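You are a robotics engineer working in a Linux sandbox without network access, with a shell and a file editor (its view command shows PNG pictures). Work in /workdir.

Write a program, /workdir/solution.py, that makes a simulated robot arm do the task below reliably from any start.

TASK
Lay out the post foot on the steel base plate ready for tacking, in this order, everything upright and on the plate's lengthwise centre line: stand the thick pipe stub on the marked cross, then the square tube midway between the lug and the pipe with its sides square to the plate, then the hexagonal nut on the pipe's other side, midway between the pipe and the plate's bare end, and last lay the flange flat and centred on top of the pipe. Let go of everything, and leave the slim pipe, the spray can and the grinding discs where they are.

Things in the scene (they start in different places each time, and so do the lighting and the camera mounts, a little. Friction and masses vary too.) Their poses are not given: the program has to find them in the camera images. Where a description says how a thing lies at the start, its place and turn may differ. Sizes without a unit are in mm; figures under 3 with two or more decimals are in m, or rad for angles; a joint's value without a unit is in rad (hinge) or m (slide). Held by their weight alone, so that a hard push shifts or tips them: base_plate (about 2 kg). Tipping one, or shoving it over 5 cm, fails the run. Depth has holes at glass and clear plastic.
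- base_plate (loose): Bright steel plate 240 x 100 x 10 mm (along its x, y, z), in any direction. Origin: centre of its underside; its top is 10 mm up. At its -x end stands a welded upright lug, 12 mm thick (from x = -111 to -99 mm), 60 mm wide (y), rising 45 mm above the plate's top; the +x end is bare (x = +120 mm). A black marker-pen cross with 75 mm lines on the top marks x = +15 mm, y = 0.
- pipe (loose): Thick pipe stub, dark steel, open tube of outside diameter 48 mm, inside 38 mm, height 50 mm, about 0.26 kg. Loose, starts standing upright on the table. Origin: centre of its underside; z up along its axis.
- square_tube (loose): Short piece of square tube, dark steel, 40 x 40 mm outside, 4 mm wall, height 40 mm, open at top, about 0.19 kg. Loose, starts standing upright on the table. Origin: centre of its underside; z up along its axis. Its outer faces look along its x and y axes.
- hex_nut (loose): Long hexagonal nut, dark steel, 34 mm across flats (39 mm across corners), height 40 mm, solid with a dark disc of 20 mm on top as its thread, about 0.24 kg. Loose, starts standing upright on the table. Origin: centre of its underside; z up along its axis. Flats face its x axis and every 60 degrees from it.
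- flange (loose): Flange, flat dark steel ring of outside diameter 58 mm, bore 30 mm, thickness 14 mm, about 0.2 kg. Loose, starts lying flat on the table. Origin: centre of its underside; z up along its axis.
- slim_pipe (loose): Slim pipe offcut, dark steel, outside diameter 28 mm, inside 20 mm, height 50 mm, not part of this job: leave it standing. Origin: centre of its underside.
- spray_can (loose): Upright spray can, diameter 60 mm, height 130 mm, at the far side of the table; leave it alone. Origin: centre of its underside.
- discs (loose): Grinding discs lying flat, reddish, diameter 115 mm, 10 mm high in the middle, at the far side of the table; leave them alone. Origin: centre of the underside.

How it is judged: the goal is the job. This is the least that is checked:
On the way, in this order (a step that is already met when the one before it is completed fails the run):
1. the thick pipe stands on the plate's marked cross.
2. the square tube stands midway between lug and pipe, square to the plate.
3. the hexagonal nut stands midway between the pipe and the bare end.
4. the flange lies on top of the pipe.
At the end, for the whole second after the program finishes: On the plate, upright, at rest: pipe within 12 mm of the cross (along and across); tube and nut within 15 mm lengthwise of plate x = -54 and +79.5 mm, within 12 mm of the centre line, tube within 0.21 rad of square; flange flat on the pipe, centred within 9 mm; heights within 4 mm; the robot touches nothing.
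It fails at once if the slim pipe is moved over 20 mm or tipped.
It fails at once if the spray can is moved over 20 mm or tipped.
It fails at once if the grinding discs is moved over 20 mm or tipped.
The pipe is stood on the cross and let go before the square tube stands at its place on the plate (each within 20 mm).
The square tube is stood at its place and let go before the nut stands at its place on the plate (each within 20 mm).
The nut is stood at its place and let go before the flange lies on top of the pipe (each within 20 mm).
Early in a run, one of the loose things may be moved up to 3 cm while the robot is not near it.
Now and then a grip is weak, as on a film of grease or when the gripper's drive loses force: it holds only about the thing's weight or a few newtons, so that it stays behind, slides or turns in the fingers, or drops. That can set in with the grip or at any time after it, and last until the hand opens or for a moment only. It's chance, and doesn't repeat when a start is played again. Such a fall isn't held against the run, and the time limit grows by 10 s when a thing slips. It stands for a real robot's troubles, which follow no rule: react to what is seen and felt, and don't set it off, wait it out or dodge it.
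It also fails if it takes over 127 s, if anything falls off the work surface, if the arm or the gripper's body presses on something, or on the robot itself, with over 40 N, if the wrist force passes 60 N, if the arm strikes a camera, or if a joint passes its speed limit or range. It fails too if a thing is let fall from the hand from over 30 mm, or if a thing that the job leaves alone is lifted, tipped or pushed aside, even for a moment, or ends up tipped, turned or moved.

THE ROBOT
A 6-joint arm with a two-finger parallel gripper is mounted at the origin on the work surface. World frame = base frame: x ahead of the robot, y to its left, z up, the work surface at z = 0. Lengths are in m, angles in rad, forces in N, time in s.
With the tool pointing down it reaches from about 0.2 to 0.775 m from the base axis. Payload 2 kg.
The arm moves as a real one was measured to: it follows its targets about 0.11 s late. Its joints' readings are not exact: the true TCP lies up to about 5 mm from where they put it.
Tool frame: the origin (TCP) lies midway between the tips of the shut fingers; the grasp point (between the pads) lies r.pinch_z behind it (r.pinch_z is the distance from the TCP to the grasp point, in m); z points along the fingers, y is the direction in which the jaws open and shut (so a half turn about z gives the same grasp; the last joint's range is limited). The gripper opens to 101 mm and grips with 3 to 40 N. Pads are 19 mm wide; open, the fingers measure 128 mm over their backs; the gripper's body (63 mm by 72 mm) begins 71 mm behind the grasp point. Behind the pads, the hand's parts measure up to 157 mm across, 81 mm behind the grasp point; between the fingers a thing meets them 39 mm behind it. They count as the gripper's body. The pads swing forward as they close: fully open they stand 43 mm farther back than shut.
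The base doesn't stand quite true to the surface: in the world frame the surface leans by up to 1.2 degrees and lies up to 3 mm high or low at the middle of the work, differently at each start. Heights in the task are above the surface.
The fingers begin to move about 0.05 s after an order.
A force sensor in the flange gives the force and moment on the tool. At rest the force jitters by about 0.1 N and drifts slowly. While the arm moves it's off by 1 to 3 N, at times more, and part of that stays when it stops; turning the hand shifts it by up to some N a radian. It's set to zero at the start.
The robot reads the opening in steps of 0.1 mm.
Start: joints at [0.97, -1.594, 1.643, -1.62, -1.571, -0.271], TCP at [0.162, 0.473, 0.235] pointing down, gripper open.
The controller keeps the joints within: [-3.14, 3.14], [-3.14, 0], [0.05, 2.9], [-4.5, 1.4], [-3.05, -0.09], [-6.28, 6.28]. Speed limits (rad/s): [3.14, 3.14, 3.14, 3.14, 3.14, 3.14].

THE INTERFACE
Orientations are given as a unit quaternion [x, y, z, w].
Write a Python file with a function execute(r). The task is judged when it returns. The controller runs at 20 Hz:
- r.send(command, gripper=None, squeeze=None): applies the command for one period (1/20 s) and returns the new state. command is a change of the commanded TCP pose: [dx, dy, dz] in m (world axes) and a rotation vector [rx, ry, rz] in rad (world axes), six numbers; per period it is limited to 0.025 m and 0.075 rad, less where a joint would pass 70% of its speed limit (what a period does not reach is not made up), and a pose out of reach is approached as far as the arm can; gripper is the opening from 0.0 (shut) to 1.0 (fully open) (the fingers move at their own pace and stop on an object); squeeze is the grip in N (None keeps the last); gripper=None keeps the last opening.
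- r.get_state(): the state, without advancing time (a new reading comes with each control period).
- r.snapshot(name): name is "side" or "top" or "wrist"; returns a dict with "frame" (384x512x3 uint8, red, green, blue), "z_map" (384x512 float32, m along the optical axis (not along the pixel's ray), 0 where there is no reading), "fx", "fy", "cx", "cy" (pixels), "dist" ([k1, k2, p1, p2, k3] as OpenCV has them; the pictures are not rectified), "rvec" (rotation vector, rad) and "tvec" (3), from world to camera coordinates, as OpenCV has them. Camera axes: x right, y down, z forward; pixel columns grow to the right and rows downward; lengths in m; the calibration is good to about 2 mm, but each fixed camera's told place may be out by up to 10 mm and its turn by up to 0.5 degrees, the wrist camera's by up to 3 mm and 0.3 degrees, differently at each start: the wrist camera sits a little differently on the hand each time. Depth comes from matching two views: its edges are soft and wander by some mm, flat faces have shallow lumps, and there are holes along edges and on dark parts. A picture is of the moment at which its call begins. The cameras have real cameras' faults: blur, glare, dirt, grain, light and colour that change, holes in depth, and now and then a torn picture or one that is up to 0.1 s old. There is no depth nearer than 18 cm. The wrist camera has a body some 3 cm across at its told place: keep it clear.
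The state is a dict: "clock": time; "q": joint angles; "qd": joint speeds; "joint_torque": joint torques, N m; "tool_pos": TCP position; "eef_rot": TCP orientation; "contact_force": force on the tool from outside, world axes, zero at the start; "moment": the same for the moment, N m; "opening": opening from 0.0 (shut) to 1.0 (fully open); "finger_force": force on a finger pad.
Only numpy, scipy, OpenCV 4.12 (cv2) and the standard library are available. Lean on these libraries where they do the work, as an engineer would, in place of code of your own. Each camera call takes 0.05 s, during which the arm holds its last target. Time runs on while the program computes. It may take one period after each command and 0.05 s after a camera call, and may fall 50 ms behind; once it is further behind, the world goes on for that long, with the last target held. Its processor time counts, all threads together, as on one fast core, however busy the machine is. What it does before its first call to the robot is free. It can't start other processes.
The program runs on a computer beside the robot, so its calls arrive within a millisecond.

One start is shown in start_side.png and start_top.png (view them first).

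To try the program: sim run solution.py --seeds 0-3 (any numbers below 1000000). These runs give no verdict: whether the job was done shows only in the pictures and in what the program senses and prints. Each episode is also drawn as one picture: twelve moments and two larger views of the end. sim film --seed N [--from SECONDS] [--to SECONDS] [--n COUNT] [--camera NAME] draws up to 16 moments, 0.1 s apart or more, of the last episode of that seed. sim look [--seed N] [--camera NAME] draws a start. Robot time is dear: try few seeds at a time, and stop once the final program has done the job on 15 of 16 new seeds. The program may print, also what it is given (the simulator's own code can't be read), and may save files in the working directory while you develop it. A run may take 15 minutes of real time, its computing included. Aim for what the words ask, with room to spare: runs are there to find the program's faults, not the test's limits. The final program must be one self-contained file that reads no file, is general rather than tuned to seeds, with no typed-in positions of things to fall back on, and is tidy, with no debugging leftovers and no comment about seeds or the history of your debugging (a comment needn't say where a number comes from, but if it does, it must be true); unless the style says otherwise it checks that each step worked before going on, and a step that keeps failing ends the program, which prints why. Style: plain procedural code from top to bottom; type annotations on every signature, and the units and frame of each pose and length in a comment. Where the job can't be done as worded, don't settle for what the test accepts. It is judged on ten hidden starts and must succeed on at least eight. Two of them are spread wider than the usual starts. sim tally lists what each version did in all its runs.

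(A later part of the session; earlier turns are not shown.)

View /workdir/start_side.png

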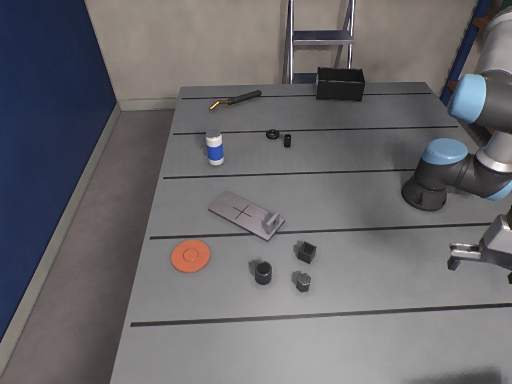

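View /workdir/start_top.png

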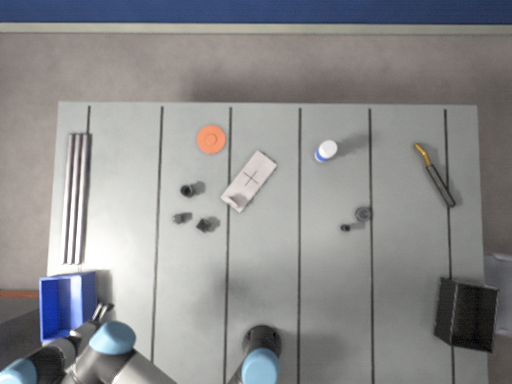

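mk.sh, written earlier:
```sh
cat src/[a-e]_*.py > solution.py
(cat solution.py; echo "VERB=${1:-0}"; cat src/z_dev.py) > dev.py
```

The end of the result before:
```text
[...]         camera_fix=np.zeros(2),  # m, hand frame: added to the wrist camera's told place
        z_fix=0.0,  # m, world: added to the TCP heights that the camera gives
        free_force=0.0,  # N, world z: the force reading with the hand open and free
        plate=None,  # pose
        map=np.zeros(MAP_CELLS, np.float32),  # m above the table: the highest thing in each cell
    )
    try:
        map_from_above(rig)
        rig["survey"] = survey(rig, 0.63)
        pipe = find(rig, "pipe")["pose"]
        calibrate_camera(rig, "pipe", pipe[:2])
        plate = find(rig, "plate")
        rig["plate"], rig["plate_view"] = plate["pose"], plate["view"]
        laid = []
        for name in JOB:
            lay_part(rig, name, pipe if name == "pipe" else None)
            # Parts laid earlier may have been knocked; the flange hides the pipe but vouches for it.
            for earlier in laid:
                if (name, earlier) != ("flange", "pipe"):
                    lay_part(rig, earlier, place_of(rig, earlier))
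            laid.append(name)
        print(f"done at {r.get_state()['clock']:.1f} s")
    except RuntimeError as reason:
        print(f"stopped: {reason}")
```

```bash
cd /workdir; cat > p10.py <<'E'
from ed import *
rep('c_vision','Turn a wrist snapshot into heights above the table.','Turn a snapshot from the wrist or top camera (neither distorts) into heights above the table.')
rep('c_vision','"the wrist camera does not see the table"','"the camera does not see the table"')
rep('e_task','''    spot = rig["pipe_spot"] if name == "flange" else [JOB[name]["x"], 0.0]  # m, plate frame
    return rig["plate"][:2] + turned(spot, rig["plate"][2])''','''    local = rig["pipe_xy"] if name == "flange" else [JOB[name]["x"], 0.0]  # m, plate frame
    return rig["plate"][:2] + turned(local, rig["plate"][2])''')
rep('e_task','rig["pipe_spot"] =','rig["pipe_xy"] =')
rep('a_head','"flange": dict(x=0.015, base','"flange": dict(base')
rep('a_head','''# Per part. x: its place on the centre line (m, plate frame); base: height of its underside
# there (m); tips: how far above its underside the fingertips hold it (m).''','''# The parts in order. x: its place on the centre line (m, plate frame; the flange follows the pipe);
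# base: height of its underside there (m); tips: how far above its underside the fingertips hold it (m).''')
rep('e_task','''        plate=None,  # pose
''','''        survey=[],  # views of the first sweep
        plate=None,  # pose (m, m, rad, world)
        plate_view=None,  # the view that pose comes from
        pipe_xy=None,  # m, plate frame: where the laid pipe stands
''')
rep('e_task','''pipe = find(rig, "pipe")["pose"]''','''pipe = find(rig, "pipe")["pose"]  # m, m, rad, world''')
rep('e_task','''    opening = shape["width"] + 2 * JAW_GAP
''','''    opening = shape["width"] + 2 * JAW_GAP  # m
''')
rep('e_task','''pose, found["base"])
    order_jaws''','''pose, found["base"])  # m, world
    order_jaws''')
rep('e_task','''+ JOB[name]["tips"]
        if feel''','''+ JOB[name]["tips"]  # m, from gripping to touching
        if feel''')
rep('e_task','touched_z = rig["pos"][2] + drop','touched_z = rig["pos"][2] + drop  # m, world')
rep('e_task','''    heights = carry_heights(rig, name, way, yaws)
''','''    heights = carry_heights(rig, name, way, yaws)  # m above the table
''')
rep('b_motion','''    rest = settle(rig)[2]
''','''    rest = settle(rig)[2]  # N, world z
''')
rep('b_motion','''rest > 4.0:
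            felt_z = state["tool_pos"][2]''','''rest > TOUCH_FORCE:
            felt_z = state["tool_pos"][2]  # m, world''')
rep('a_head','BUMP_FORCE =','TOUCH_FORCE = 4.0        # N, upward push that counts as contact\nBUMP_FORCE =')
rep('b_motion','''    readings = []
''','''    readings = []  # m
''')
rep('c_vision','''    eye = shift - rot.T @ np.ravel(shot["tvec"])''','''    eye = shift - rot.T @ np.ravel(shot["tvec"])  # m, world''')
rep('c_vision','''    corner = centre[:2] - half * cell
''','''    corner = centre[:2] - half * cell  # m, world
''')
rep('c_vision','''    level = base + shape["height"]
''','''    level = base + shape["height"]  # m above the table
''')
rep('c_vision','''    level = base + SHAPES[name]["height"]
''','''    level = base + SHAPES[name]["height"]  # m above the table
''')
rep('c_vision','''    offsets = view["points"] - view["eye"]
''','''    offsets = view["points"] - view["eye"]  # m, world axes
''')
E
python3 p10.py; sh mk.sh 0; python3 -c "
import pickle,glob,numpy as np
print({(p['tag'],float(np.abs(p['dist']).max())) for f in glob.glob('d/r*.pkl') for p in pickle.load(open(f,'rb'))[0][:2]})"; awk 'length>120' solution.py; sim run solution.py --seeds 100-107
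```

```text
{('wrist', 0.0), ('top', 0.0)}
seed 100: ran (71.46 s, 1.06 s of it while the program computed)
  peaks (forces smoothed over 0.04 s; joint_speed as a share of its limit): {'wrist_N': 7.55, 'joint_speed': 0.49}
  printed:
    pipe: -0.7 mm along, +1.2 mm across, +0.00 rad
    tube: +0.7 mm along, -1.2 mm across, +0.00 rad
    pipe: -1.0 mm along, +0.3 mm across, +0.00 rad
    nut: +0.3 mm along, +1.0 mm across, +0.00 rad
    pipe: -0.7 mm along, +1.2 mm across, +0.00 rad
    tube: +0.7 mm along, -1.2 mm across, +0.00 rad
    flange: -0.7 mm along, +1.2 mm across, +0.00 rad
    tube: +0.7 mm along, -1.2 mm across, +0.01 rad
    nut: +0.3 mm along, +1.0 mm across, +0.00 rad
    done at 70.2 s
seed 101: ran (71.43 s, 1.07 s of it while the program computed)
  peaks (forces smoothed over 0.04 s; joint_speed as a share of its limit): {'wrist_N': 20.73, 'joint_speed': 0.59}
  printed:
    pipe: -0.8 mm along, +0.6 mm across, +0.00 rad
    tube: -1.9 mm along, -1.1 mm across, -0.03 rad
    pipe: -2.2 mm along, +0.3 mm across, +0.00 rad
    nut: +1.9 mm along, +0.4 mm across, +0.00 rad
    pipe: -0.8 mm along, +0.7 mm across, +0.00 rad
    tube: -0.6 mm along, -0.4 mm across, -0.03 rad
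    flange: +0.5 mm along, +1.0 mm across, +0.00 rad
    tube: -0.6 mm along, -0.4 mm across, -0.01 rad
    nut: +2.2 mm along, +0.4 mm across, +0.00 rad
    done at 70.1 s
seed 102: ran (78.73 s, 1.13 s of it while the program computed)
  peaks (forces smoothed over 0.04 s; joint_speed as a share of its limit): {'wrist_N': 18.51, 'joint_speed': 0.51}
  printed:
    pipe: +1.9 mm along, -0.6 mm across, +0.00 rad
    tube: -0.3 mm along, -1.0 mm across, +0.03 rad
    pipe: +1.0 mm along, -0.3 mm across, +0.00 rad
    nut: lost on the way, or not felt to land
    nut: +1.0 mm along, -0.3 mm across, +0.00 rad
    pipe: +1.9 mm along, -0.6 mm across, +0.00 rad
    tube: -0.3 mm along, -1.0 mm across, +0.02 rad
    flange: -0.6 mm along, +1.3 mm across, +0.00 rad
    tube: -0.3 mm along, -1.0 mm across, +0.02 rad
    nut: +2.2 mm along, +0.3 mm across, +0.00 rad
    done at 77.4 s
seed 103: ran (78.18 s, 1.12 s of it while the program computed)
  peaks (forces smoothed over 0.04 s; joint_speed as a share of its limit): {'wrist_N': 10.92, 'joint_speed': 0.58}
  printed:
    pipe: +0.6 mm along, +0.9 mm across, +0.00 rad
    tube: -2.8 mm along, -0.2 mm across, -0.02 rad
    pipe: -0.9 mm along, +2.1 mm across, +0.00 rad
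    nut: lost on the way, or not felt to land
    nut: +1.4 mm along, +0.1 mm across, +0.00 rad
    pipe: -0.1 mm along, +1.4 mm across, +0.00 rad
    tube: -2.1 mm along, -0.9 mm across, -0.01 rad
    flange: +0.0 mm along, +0.0 mm across, +0.00 rad
    tube: -1.4 mm along, -0.1 mm across, +0.00 rad
    nut: +2.1 mm along, +0.2 mm across, +0.00 rad
    done at 76.9 s
seed 104: ran (69.91 s, 1.11 s of it while the program computed)
  peaks (forces smoothed over 0.04 s; joint_speed as a share of its limit): {'wrist_N': 11.87, 'joint_speed': 0.54}
  printed:
    pipe: +0.0 mm along, +1.4 mm across, +0.00 rad
    tube: +0.7 mm along, -0.7 mm across, -0.02 rad
    pipe: -1.4 mm along, +1.4 mm across, +0.00 rad
    nut: +2.1 mm along, +0.7 mm across, +0.00 rad
    pipe: +0.0 mm along, +0.0 mm across, +0.00 rad
    tube: +0.7 mm along, -0.7 mm across, -0.02 rad
    flange: -0.7 mm along, +0.8 mm across, +0.00 rad
    tube: -0.0 mm along, -0.9 mm across, -0.04 rad
    nut: +1.4 mm along, +1.4 mm across, +0.00 rad
    done at 68.6 s
seed 105: ran (72.82 s, 1.02 s of it while the program computed)
  peaks (forces smoothed over 0.04 s; joint_speed as a share of its limit): {'wrist_N': 9.58, 'joint_speed': 0.49}
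  printed:
    pipe: -1.1 mm along, -1.1 mm across, +0.00 rad
    tube: -0.1 mm along, -1.0 mm across, -0.03 rad
    pipe: -1.1 mm along, -0.9 mm across, +0.00 rad
    nut: +0.1 mm along, +1.0 mm across, +0.00 rad
    pipe: -1.1 mm along, -0.8 mm across, +0.00 rad
    tube: +0.9 mm along, -0.6 mm across, -0.03 rad
    flange: -0.9 mm along, +1.2 mm across, +0.00 rad
    tube: +0.9 mm along, -0.6 mm across, -0.03 rad
    nut: +0.1 mm along, +1.0 mm across, +0.00 rad
    done at 71.5 s
seed 106: ran (72.68 s, 0.92 s of it while the program computed)
  peaks (forces smoothed over 0.04 s; joint_speed as a share of its limit): {'wrist_N': 11.51, 'joint_speed': 0.54}
  printed:
    pipe: -0.0 mm along, +0.1 mm across, +0.00 rad
    tube: +0.2 mm along, -0.5 mm across, -0.03 rad
    pipe: -1.0 mm along, -0.2 mm across, +0.00 rad
    nut: -2.2 mm along, +1.2 mm across, +0.00 rad
    pipe: -1.0 mm along, -0.2 mm across, +0.00 rad
    tube: +0.2 mm along, -1.0 mm across, -0.02 rad
    flange: -2.2 mm along, +0.4 mm across, +0.00 rad
    tube: +0.2 mm along, -1.4 mm across, +0.00 rad
    nut: -0.4 mm along, +2.0 mm across, +0.00 rad
    done at 71.4 s
seed 107: ran (76.54 s, 1.09 s of it while the program computed)
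  peaks (forces smoothed over 0.04 s; joint_speed as a share of its limit): {'wrist_N': 8.45, 'joint_speed': 0.48}
  printed:
    pipe: -1.1 mm along, +0.9 mm across, +0.00 rad
    tube: +0.1 mm along, -1.0 mm across, -0.01 rad
    pipe: -2.0 mm along, -0.2 mm across, +0.00 rad
    nut: +2.0 mm along, +0.9 mm across, +0.00 rad
    pipe: -1.0 mm along, -0.1 mm across, +0.00 rad
    tube: -0.9 mm along, -0.6 mm across, +0.03 rad
    flange: -0.1 mm along, +1.0 mm across, +0.00 rad
    tube: -0.9 mm along, -1.6 mm across, +0.01 rad
    nut: +1.9 mm along, +0.5 mm across, +0.00 rad
    done at 75.2 s
seed 100 drawn, picture: /workdir/pics/film_36_100.png
seed 101 drawn, picture: /workdir/pics/film_36_101.png
seed 102 drawn, picture: /workdir/pics/film_36_102.png
seed 103 drawn, picture: /workdir/pics/film_36_103.png
seed 104 drawn, picture: /workdir/pics/film_36_104.png
seed 105 drawn, picture: /workdir/pics/film_36_105.png
seed 106 drawn, picture: /workdir/pics/film_36_106.png
seed 107 drawn, picture: /workdir/pics/film_36_107.png
8 run
```

```bash
cd /workdir; sim film --seed 102 --from 43 --to 50.5 --n 16 --camera wrist; sim film --seed 103 --from 43 --to 50.5 --n 16 --camera wrist; python3 -c "
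import cv2,numpy as np
cv2.imwrite('m.png',np.vstack([cv2.imread('pics/part_9_102.png'),cv2.imread('pics/part_10_103.png')]))
I=[cv2.resize(cv2.imread(f'pics/film_36_{s}.png')[675:],None,fx=.7,fy=.7,interpolation=3) for s in range(100,108)]
cv2.imwrite('m2.png',np.vstack([np.hstack(I[i:i+2]) for i in (0,2,4,6)]))"
```

View /workdir/m.png

View /workdir/m2.png

```text
picture: /workdir/pics/part_9_102.png
picture: /workdir/pics/part_10_103.png
```

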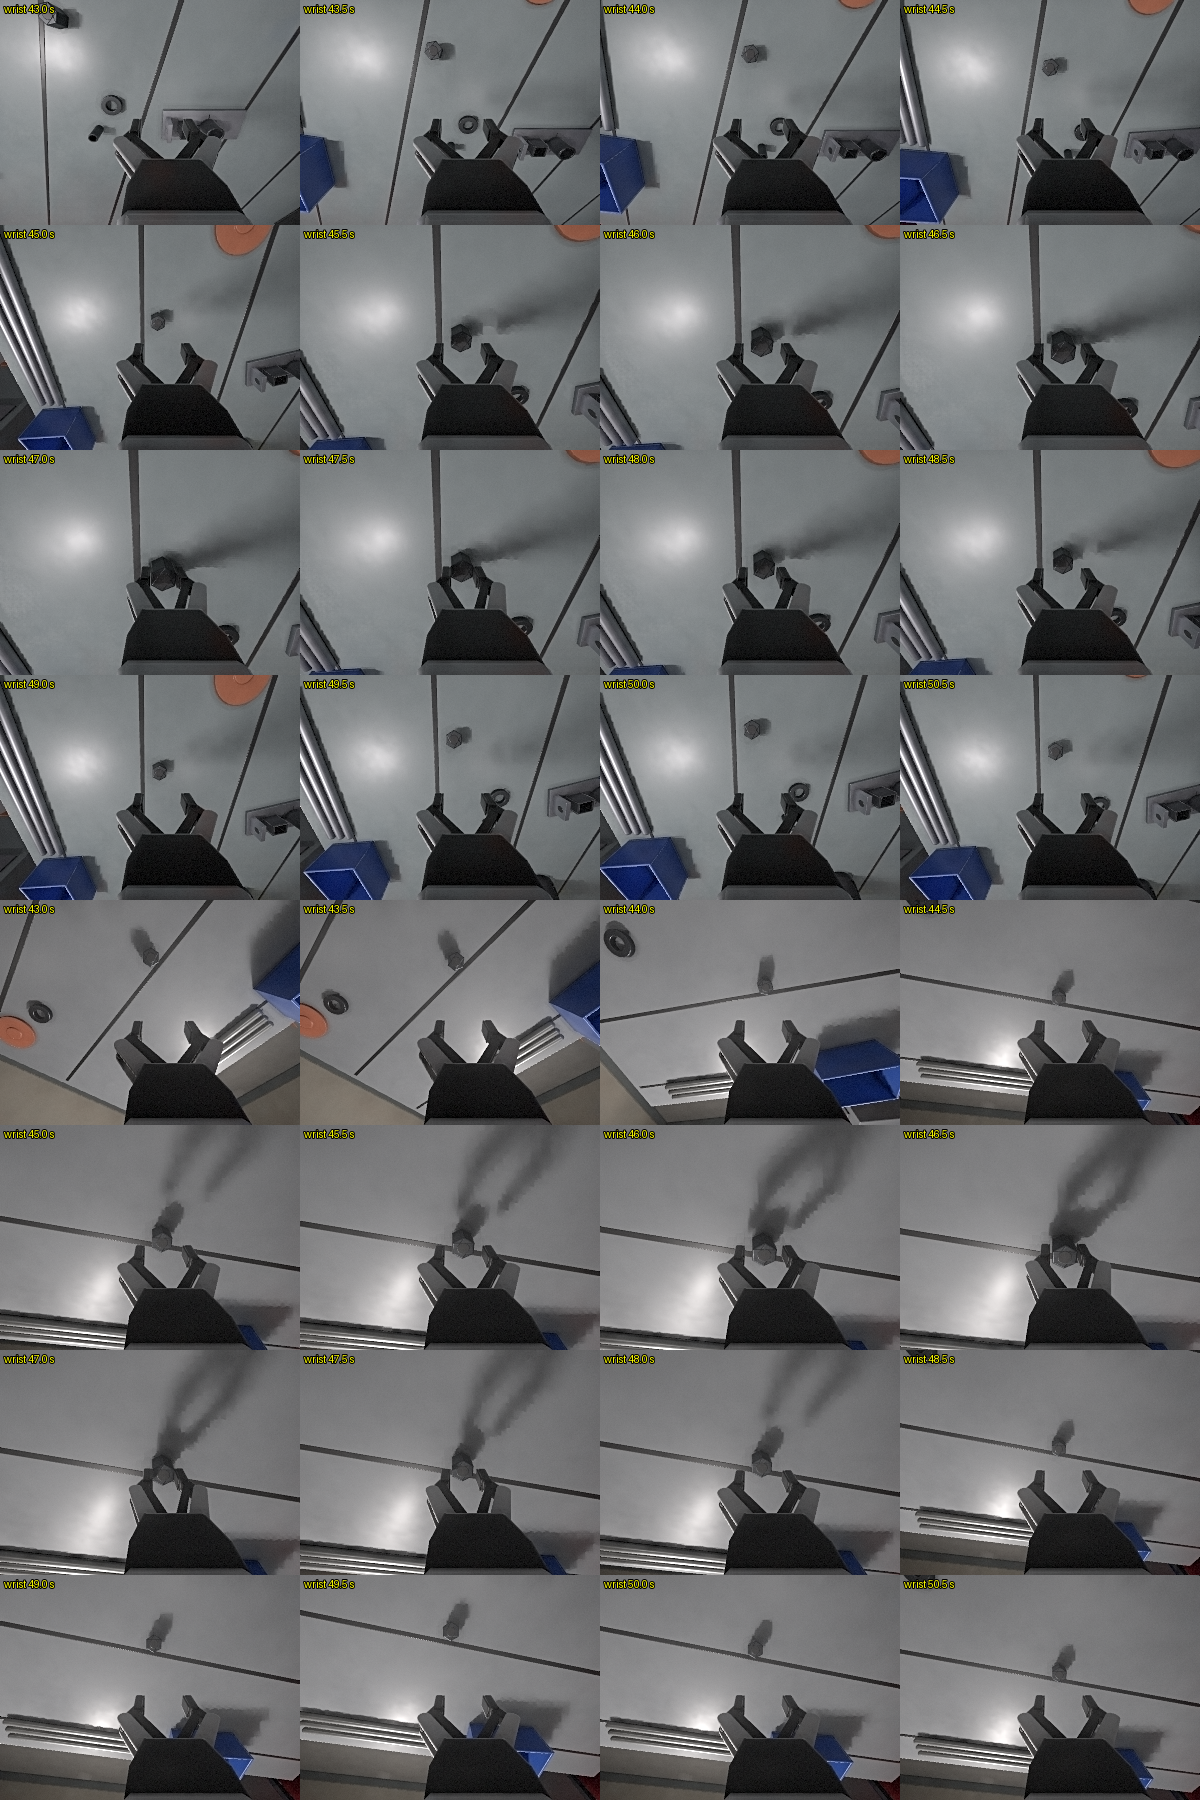

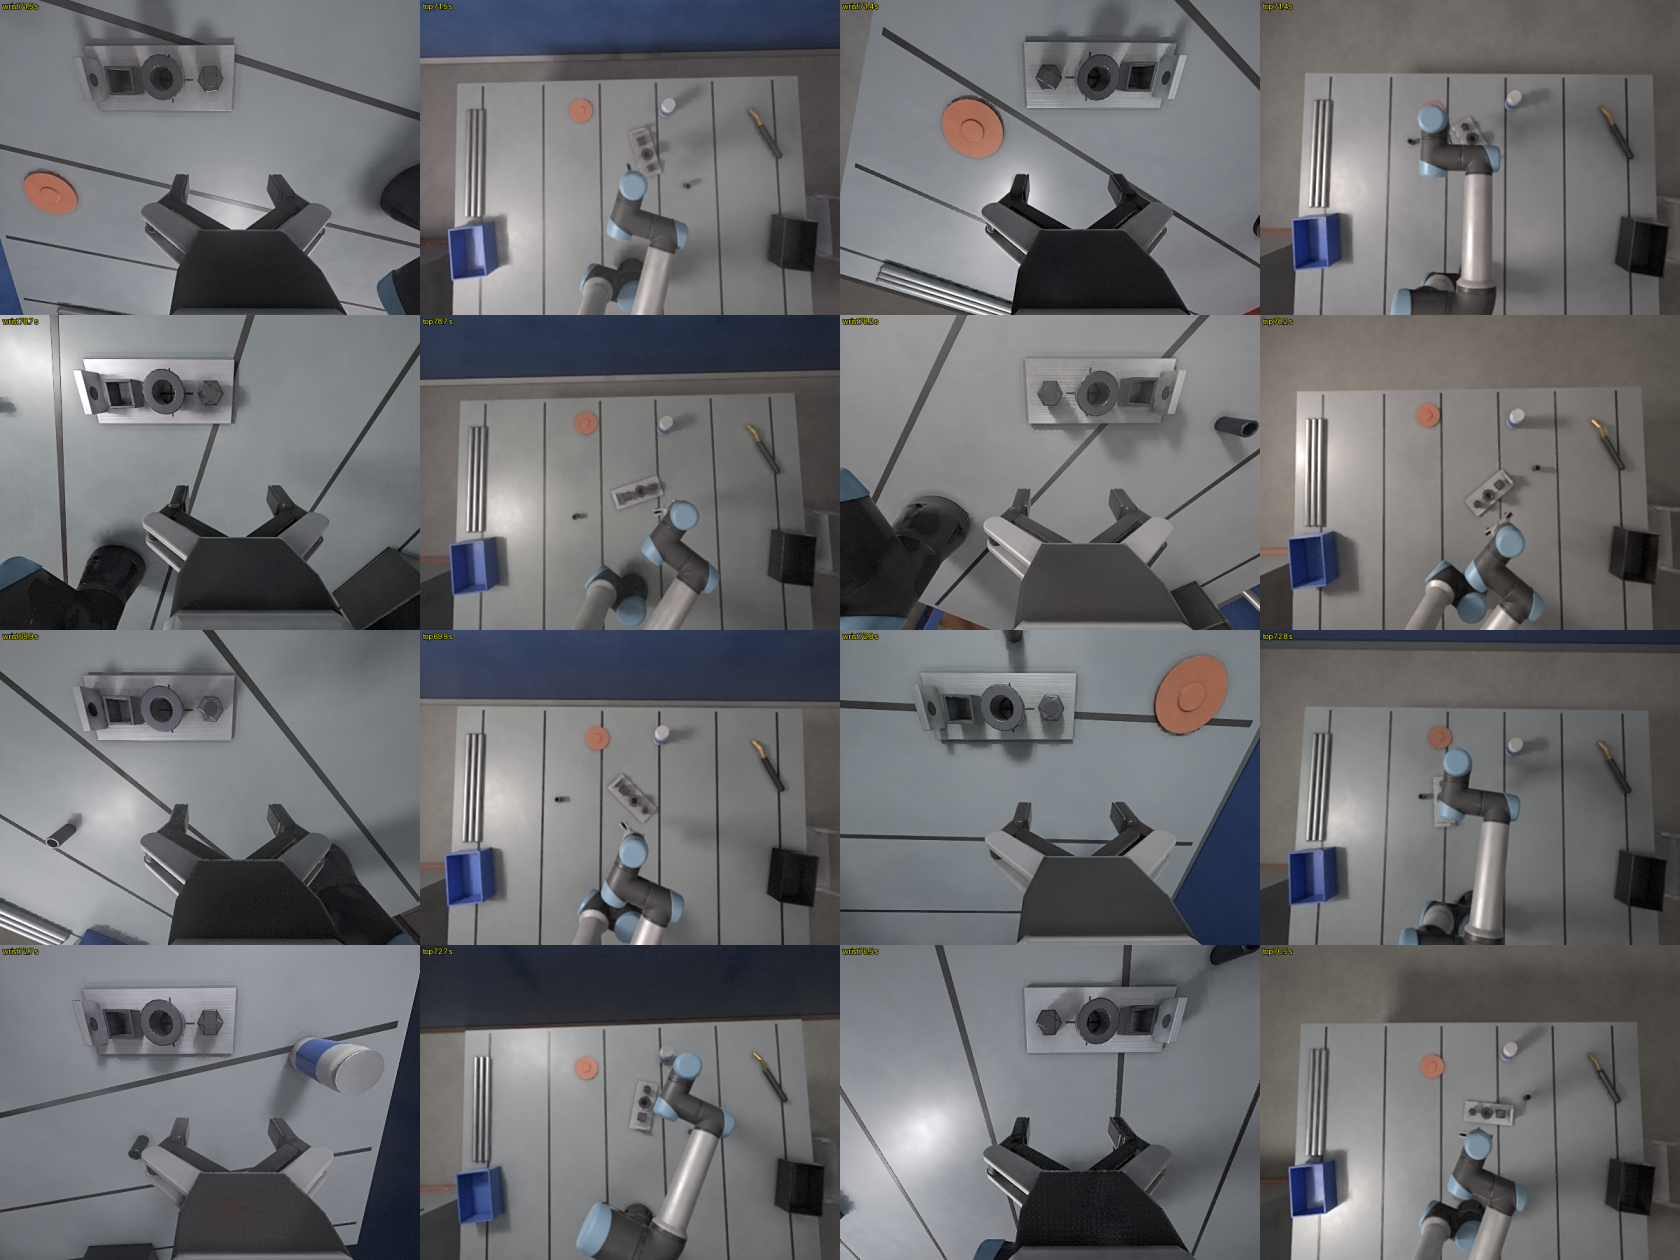

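```bash
cd /workdir; sim run solution.py --seeds 108-115 | tee run2.txt; python3 -c "
import cv2,glob,numpy as np
I=[cv2.resize(cv2.imread(glob.glob(f'pics/film_*_{s}.png')[0])[675:],None,fx=.7,fy=.7,interpolation=3) for s in range(108,116)]
cv2.imwrite('m2.png',np.vstack([np.hstack(I[i:i+2]) for i in (0,2,4,6)]))"; sim tally
```

View /workdir/m2.png

```text
seed 108: ran (72.88 s, 1.08 s of it while the program computed)
  peaks (forces smoothed over 0.04 s; joint_speed as a share of its limit): {'wrist_N': 12.98, 'joint_speed': 0.55}
  printed:
    pipe: +2.2 mm along, -0.4 mm across, +0.00 rad
    tube: -1.2 mm along, -1.6 mm across, +0.01 rad
    pipe: +2.2 mm along, -0.4 mm across, +0.00 rad
    nut: -0.0 mm along, +0.7 mm across, +0.00 rad
    pipe: +0.0 mm along, +0.0 mm across, +0.00 rad
    tube: -1.2 mm along, -1.6 mm across, +0.00 rad
    flange: -0.8 mm along, +0.6 mm across, +0.00 rad
    tube: -1.2 mm along, -1.6 mm across, +0.01 rad
    nut: -2.2 mm along, -0.3 mm across, +0.00 rad
    done at 71.6 s
seed 109: ran (75.28 s, 0.98 s of it while the program computed)
  peaks (forces smoothed over 0.04 s; joint_speed as a share of its limit): {'wrist_N': 19.06, 'joint_speed': 0.49}
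  printed:
    pipe: +0.9 mm along, -0.5 mm across, +0.00 rad
    tube: -0.0 mm along, -0.0 mm across, +0.01 rad
    pipe: +0.9 mm along, -0.5 mm across, +0.00 rad
    nut: +0.0 mm along, +0.0 mm across, +0.00 rad
    pipe: +0.9 mm along, -0.5 mm across, +0.00 rad
    tube: +0.9 mm along, -1.0 mm across, +0.01 rad
    flange: -2.2 mm along, -0.0 mm across, +0.00 rad
    tube: +0.9 mm along, -0.5 mm across, +0.02 rad
    nut: -0.4 mm along, +1.4 mm across, +0.00 rad
    done at 74.0 s
seed 110: ran (72.53 s, 0.97 s of it while the program computed)
  peaks (forces smoothed over 0.04 s; joint_speed as a share of its limit): {'wrist_N': 12.47, 'joint_speed': 0.52}
  printed:
    pipe: +1.0 mm along, -0.0 mm across, +0.00 rad
    tube: -1.0 mm along, -1.0 mm across, +0.01 rad
    pipe: -0.0 mm along, -1.0 mm across, +0.00 rad
    nut: -1.0 mm along, +1.0 mm across, +0.00 rad
    pipe: -1.0 mm along, +0.0 mm across, +0.00 rad
    tube: -1.0 mm along, -1.0 mm across, +0.01 rad
    flange: -1.0 mm along, +0.0 mm across, +0.00 rad
    tube: -1.0 mm along, -1.0 mm across, +0.01 rad
    nut: +0.0 mm along, +1.0 mm across, +0.00 rad
    done at 71.2 s
seed 111: ran (72.22 s, 1.07 s of it while the program computed)
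  peaks (forces smoothed over 0.04 s; joint_speed as a share of its limit): {'wrist_N': 11.75, 'joint_speed': 0.54}
  printed:
    pipe: -0.0 mm along, +0.1 mm across, +0.00 rad
    tube: +0.5 mm along, -0.4 mm across, -0.03 rad
    pipe: +0.0 mm along, +0.0 mm across, +0.00 rad
    nut: -0.5 mm along, +0.8 mm across, +0.00 rad
    pipe: -0.0 mm along, +0.1 mm across, +0.00 rad
    tube: +0.0 mm along, +0.5 mm across, -0.03 rad
    flange: +0.8 mm along, +0.5 mm across, +0.00 rad
    tube: +0.0 mm along, -0.5 mm across, -0.02 rad
    nut: -0.2 mm along, +1.5 mm across, +0.00 rad
    done at 70.9 s
seed 112: ran (72.33 s, 0.98 s of it while the program computed)
  peaks (forces smoothed over 0.04 s; joint_speed as a share of its limit): {'wrist_N': 11.24, 'joint_speed': 0.51}
  printed:
    pipe: +2.2 mm along, +1.7 mm across, +0.00 rad
    tube: -0.1 mm along, -1.0 mm across, -0.02 rad
    pipe: +1.1 mm along, +0.9 mm across, +0.00 rad
    nut: +1.2 mm along, +1.9 mm across, +0.00 rad
    pipe: +1.2 mm along, +1.9 mm across, +0.00 rad
    tube: -0.1 mm along, -1.0 mm across, +0.00 rad
    flange: -0.9 mm along, +1.1 mm across, +0.00 rad
    tube: -0.1 mm along, -1.0 mm across, +0.00 rad
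    nut: +0.1 mm along, +1.0 mm across, +0.00 rad
    done at 71.0 s
seed 113: ran (72.13 s, 1.13 s of it while the program computed)
  peaks (forces smoothed over 0.04 s; joint_speed as a share of its limit): {'wrist_N': 27.06, 'joint_speed': 0.49}
  printed:
    pipe: -0.0 mm along, +0.0 mm across, +0.00 rad
    tube: -1.3 mm along, -1.5 mm across, +0.00 rad
    pipe: -1.4 mm along, -0.1 mm across, +0.00 rad
    nut: +1.4 mm along, +0.1 mm across, +0.00 rad
    pipe: -1.4 mm along, -0.1 mm across, +0.00 rad
    tube: -2.1 mm along, -0.9 mm across, -0.01 rad
    flange: -0.1 mm along, +1.4 mm across, +0.00 rad
    tube: -2.1 mm along, -0.9 mm across, +0.00 rad
    nut: +1.4 mm along, +0.1 mm across, +0.00 rad
    done at 70.8 s
seed 114: ran (75.39 s, 1.14 s of it while the program computed)
  peaks (forces smoothed over 0.04 s; joint_speed as a share of its limit): {'wrist_N': 11.12, 'joint_speed': 0.48}
  printed:
    pipe: -1.0 mm along, -0.3 mm across, +0.00 rad
    tube: lost on the way, or not felt to land
    tube: -1.0 mm along, -0.3 mm across, -0.01 rad
    pipe: -1.0 mm along, -0.4 mm across, +0.00 rad
    nut: -0.6 mm along, +2.6 mm across, +0.00 rad
    pipe: -1.0 mm along, -0.3 mm across, +0.00 rad
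    tube: -1.0 mm along, -0.3 mm across, -0.01 rad
    flange: -0.3 mm along, +1.0 mm across, +0.00 rad
    tube: -1.0 mm along, -0.3 mm across, -0.01 rad
    nut: +0.4 mm along, +2.2 mm across, +0.00 rad
    done at 74.1 s
seed 115: ran (71.77 s, 1.17 s of it while the program computed)
  peaks (forces smoothed over 0.04 s; joint_speed as a share of its limit): {'wrist_N': 14.51, 'joint_speed': 0.6}
  printed:
    pipe: -0.9 mm along, +0.4 mm across, +0.00 rad
    tube: -1.8 mm along, -1.4 mm across, +0.02 rad
    pipe: -0.9 mm along, +0.4 mm across, +0.00 rad
    nut: -1.3 mm along, -0.5 mm across, +0.00 rad
    pipe: -0.9 mm along, +0.4 mm across, +0.00 rad
    tube: -1.8 mm along, -1.4 mm across, -0.00 rad
    flange: +0.9 mm along, +1.8 mm across, +0.00 rad
    tube: -1.3 mm along, -0.5 mm across, -0.01 rad
    nut: -1.3 mm along, -0.5 mm across, +0.00 rad
    done at 70.5 s
seed 108 drawn, picture: /workdir/pics/film_44_108.png
seed 109 drawn, picture: /workdir/pics/film_44_109.png
seed 110 drawn, picture: /workdir/pics/film_44_110.png
seed 111 drawn, picture: /workdir/pics/film_44_111.png
seed 112 drawn, picture: /workdir/pics/film_44_112.png
seed 113 drawn, picture: /workdir/pics/film_44_113.png
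seed 114 drawn, picture: /workdir/pics/film_44_114.png
seed 115 drawn, picture: /workdir/pics/film_44_115.png
8 run
version 1, e0.py: 1 runs, on seeds 1; peak wrist force 0 N, highest fall 0 mm, largest shift of a thing to be left alone 0 mm
version 2, e1.py: 3 runs, on seeds 1-2,11; peak wrist force 2 N, highest fall 0 mm, largest shift of a thing to be left alone 0 mm
version 3, dev.py: 1 runs, on seeds 1; peak wrist force 33 N, highest fall 0 mm, largest shift of a thing to be left alone 0 mm
version 4, dev.py: 4 runs, on seeds 2-5; peak wrist force 23 N, highest fall 0 mm, largest shift of a thing to be left alone 0 mm
version 5, dev.py: 6 runs, on seeds 6-11; peak wrist force 28 N, highest fall 0 mm, largest shift of a thing to be left alone 0 mm
version 6, drop.py: 2 runs, on seeds 12-13; peak wrist force 8 N, highest fall 58 mm, largest shift of a thing to be left alone 0 mm
version 7, drop.py: 3 runs, on seeds 12-14; peak wrist force 8 N, highest fall 48 mm, largest shift of a thing to be left alone 0 mm
version 8, exp.py: 2 runs, on seeds 2,14; peak wrist force 10 N, highest fall 34 mm, largest shift of a thing to be left alone 0 mm
version 9, dev.py: 2 runs, on seeds 15-16; peak wrist force 11 N, highest fall 0 mm, largest shift of a thing to be left alone 0 mm
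version 10, drop.py: 2 runs, on seeds 12-13; peak wrist force 63 N, highest fall 38 mm, largest shift of a thing to be left alone 0 mm
version 11, drop.py: 2 runs, on seeds 12-13; peak wrist force 9 N, highest fall 58 mm, largest shift of a thing to be left alone 0 mm
version 12, solution.py as it stands: 16 runs, on seeds 100-115; peak wrist force 27 N, highest fall 0 mm, largest shift of a thing to be left alone 0 mm
```

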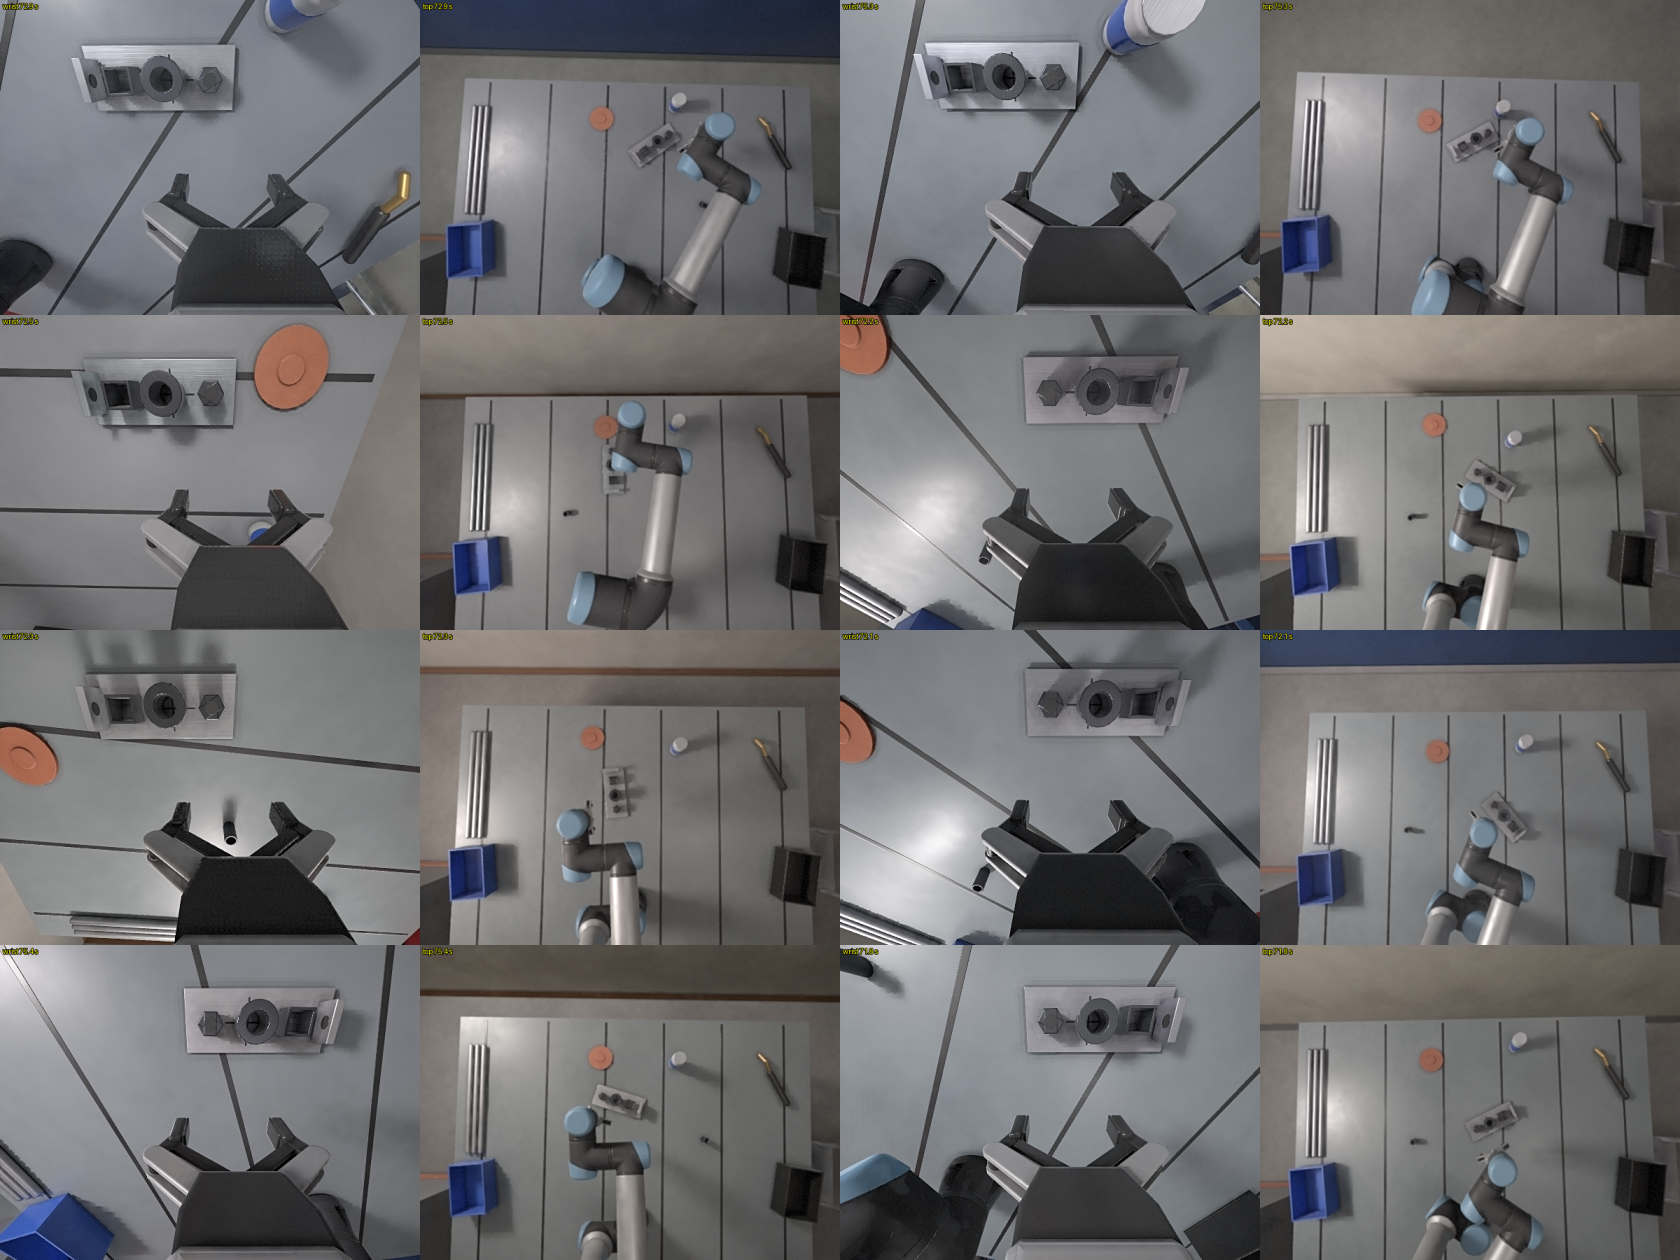

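```bash
cd /workdir; sim film --seed 114 --from 31 --to 38.5 --n 16 --camera wrist; mkdir -p dev && mv *.py *.sh src d run2.txt m.png m2.png s1?.png dev/ && mv dev/solution.py . ; rm -rf __pycache__; ls; sim tally | tail -1
```

View /workdir/pics/part_11_114.png

```text
picture: /workdir/pics/part_11_114.png
dev
pics
solution.py
start_side.png
start_top.png
version 12, solution.py as it stands: 16 runs, on seeds 100-115; peak wrist force 27 N, highest fall 0 mm, largest shift of a thing to be left alone 0 mm
```

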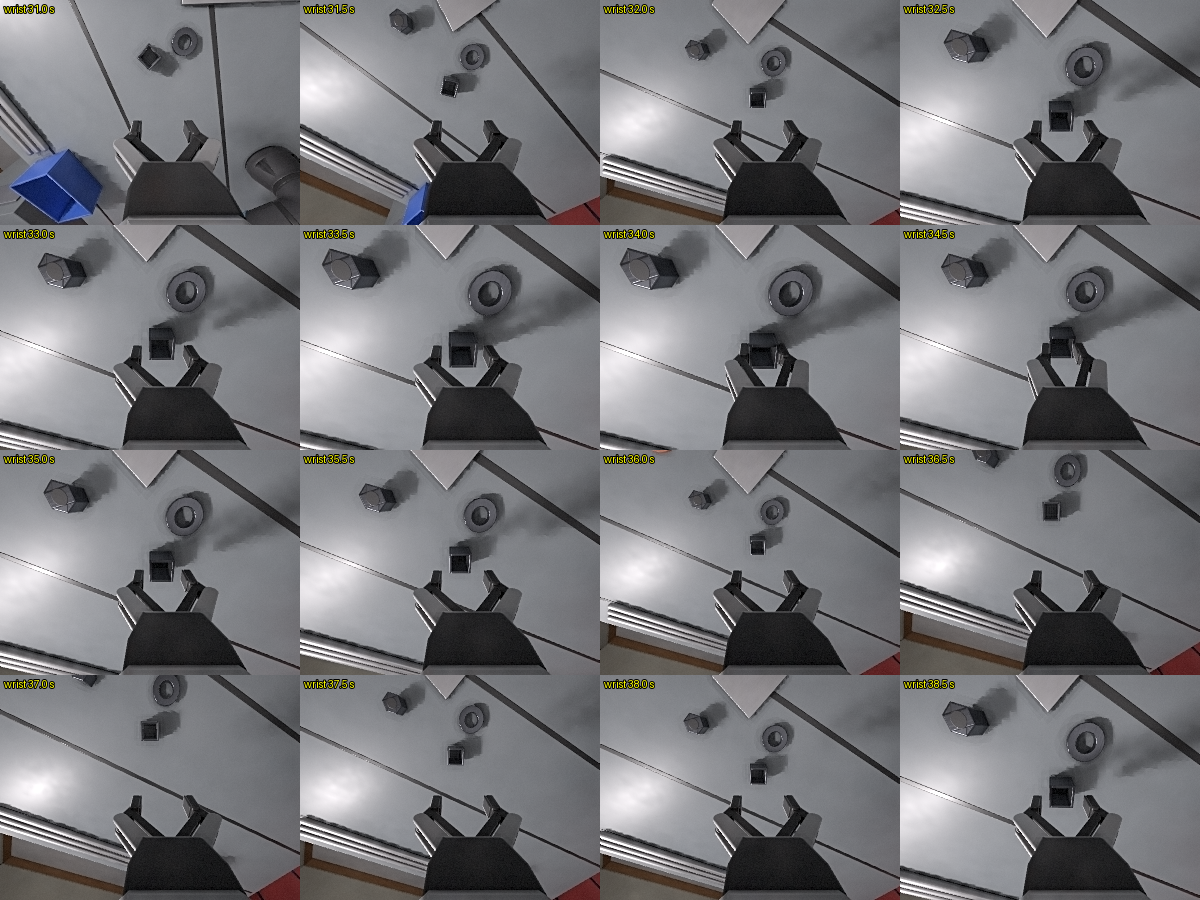

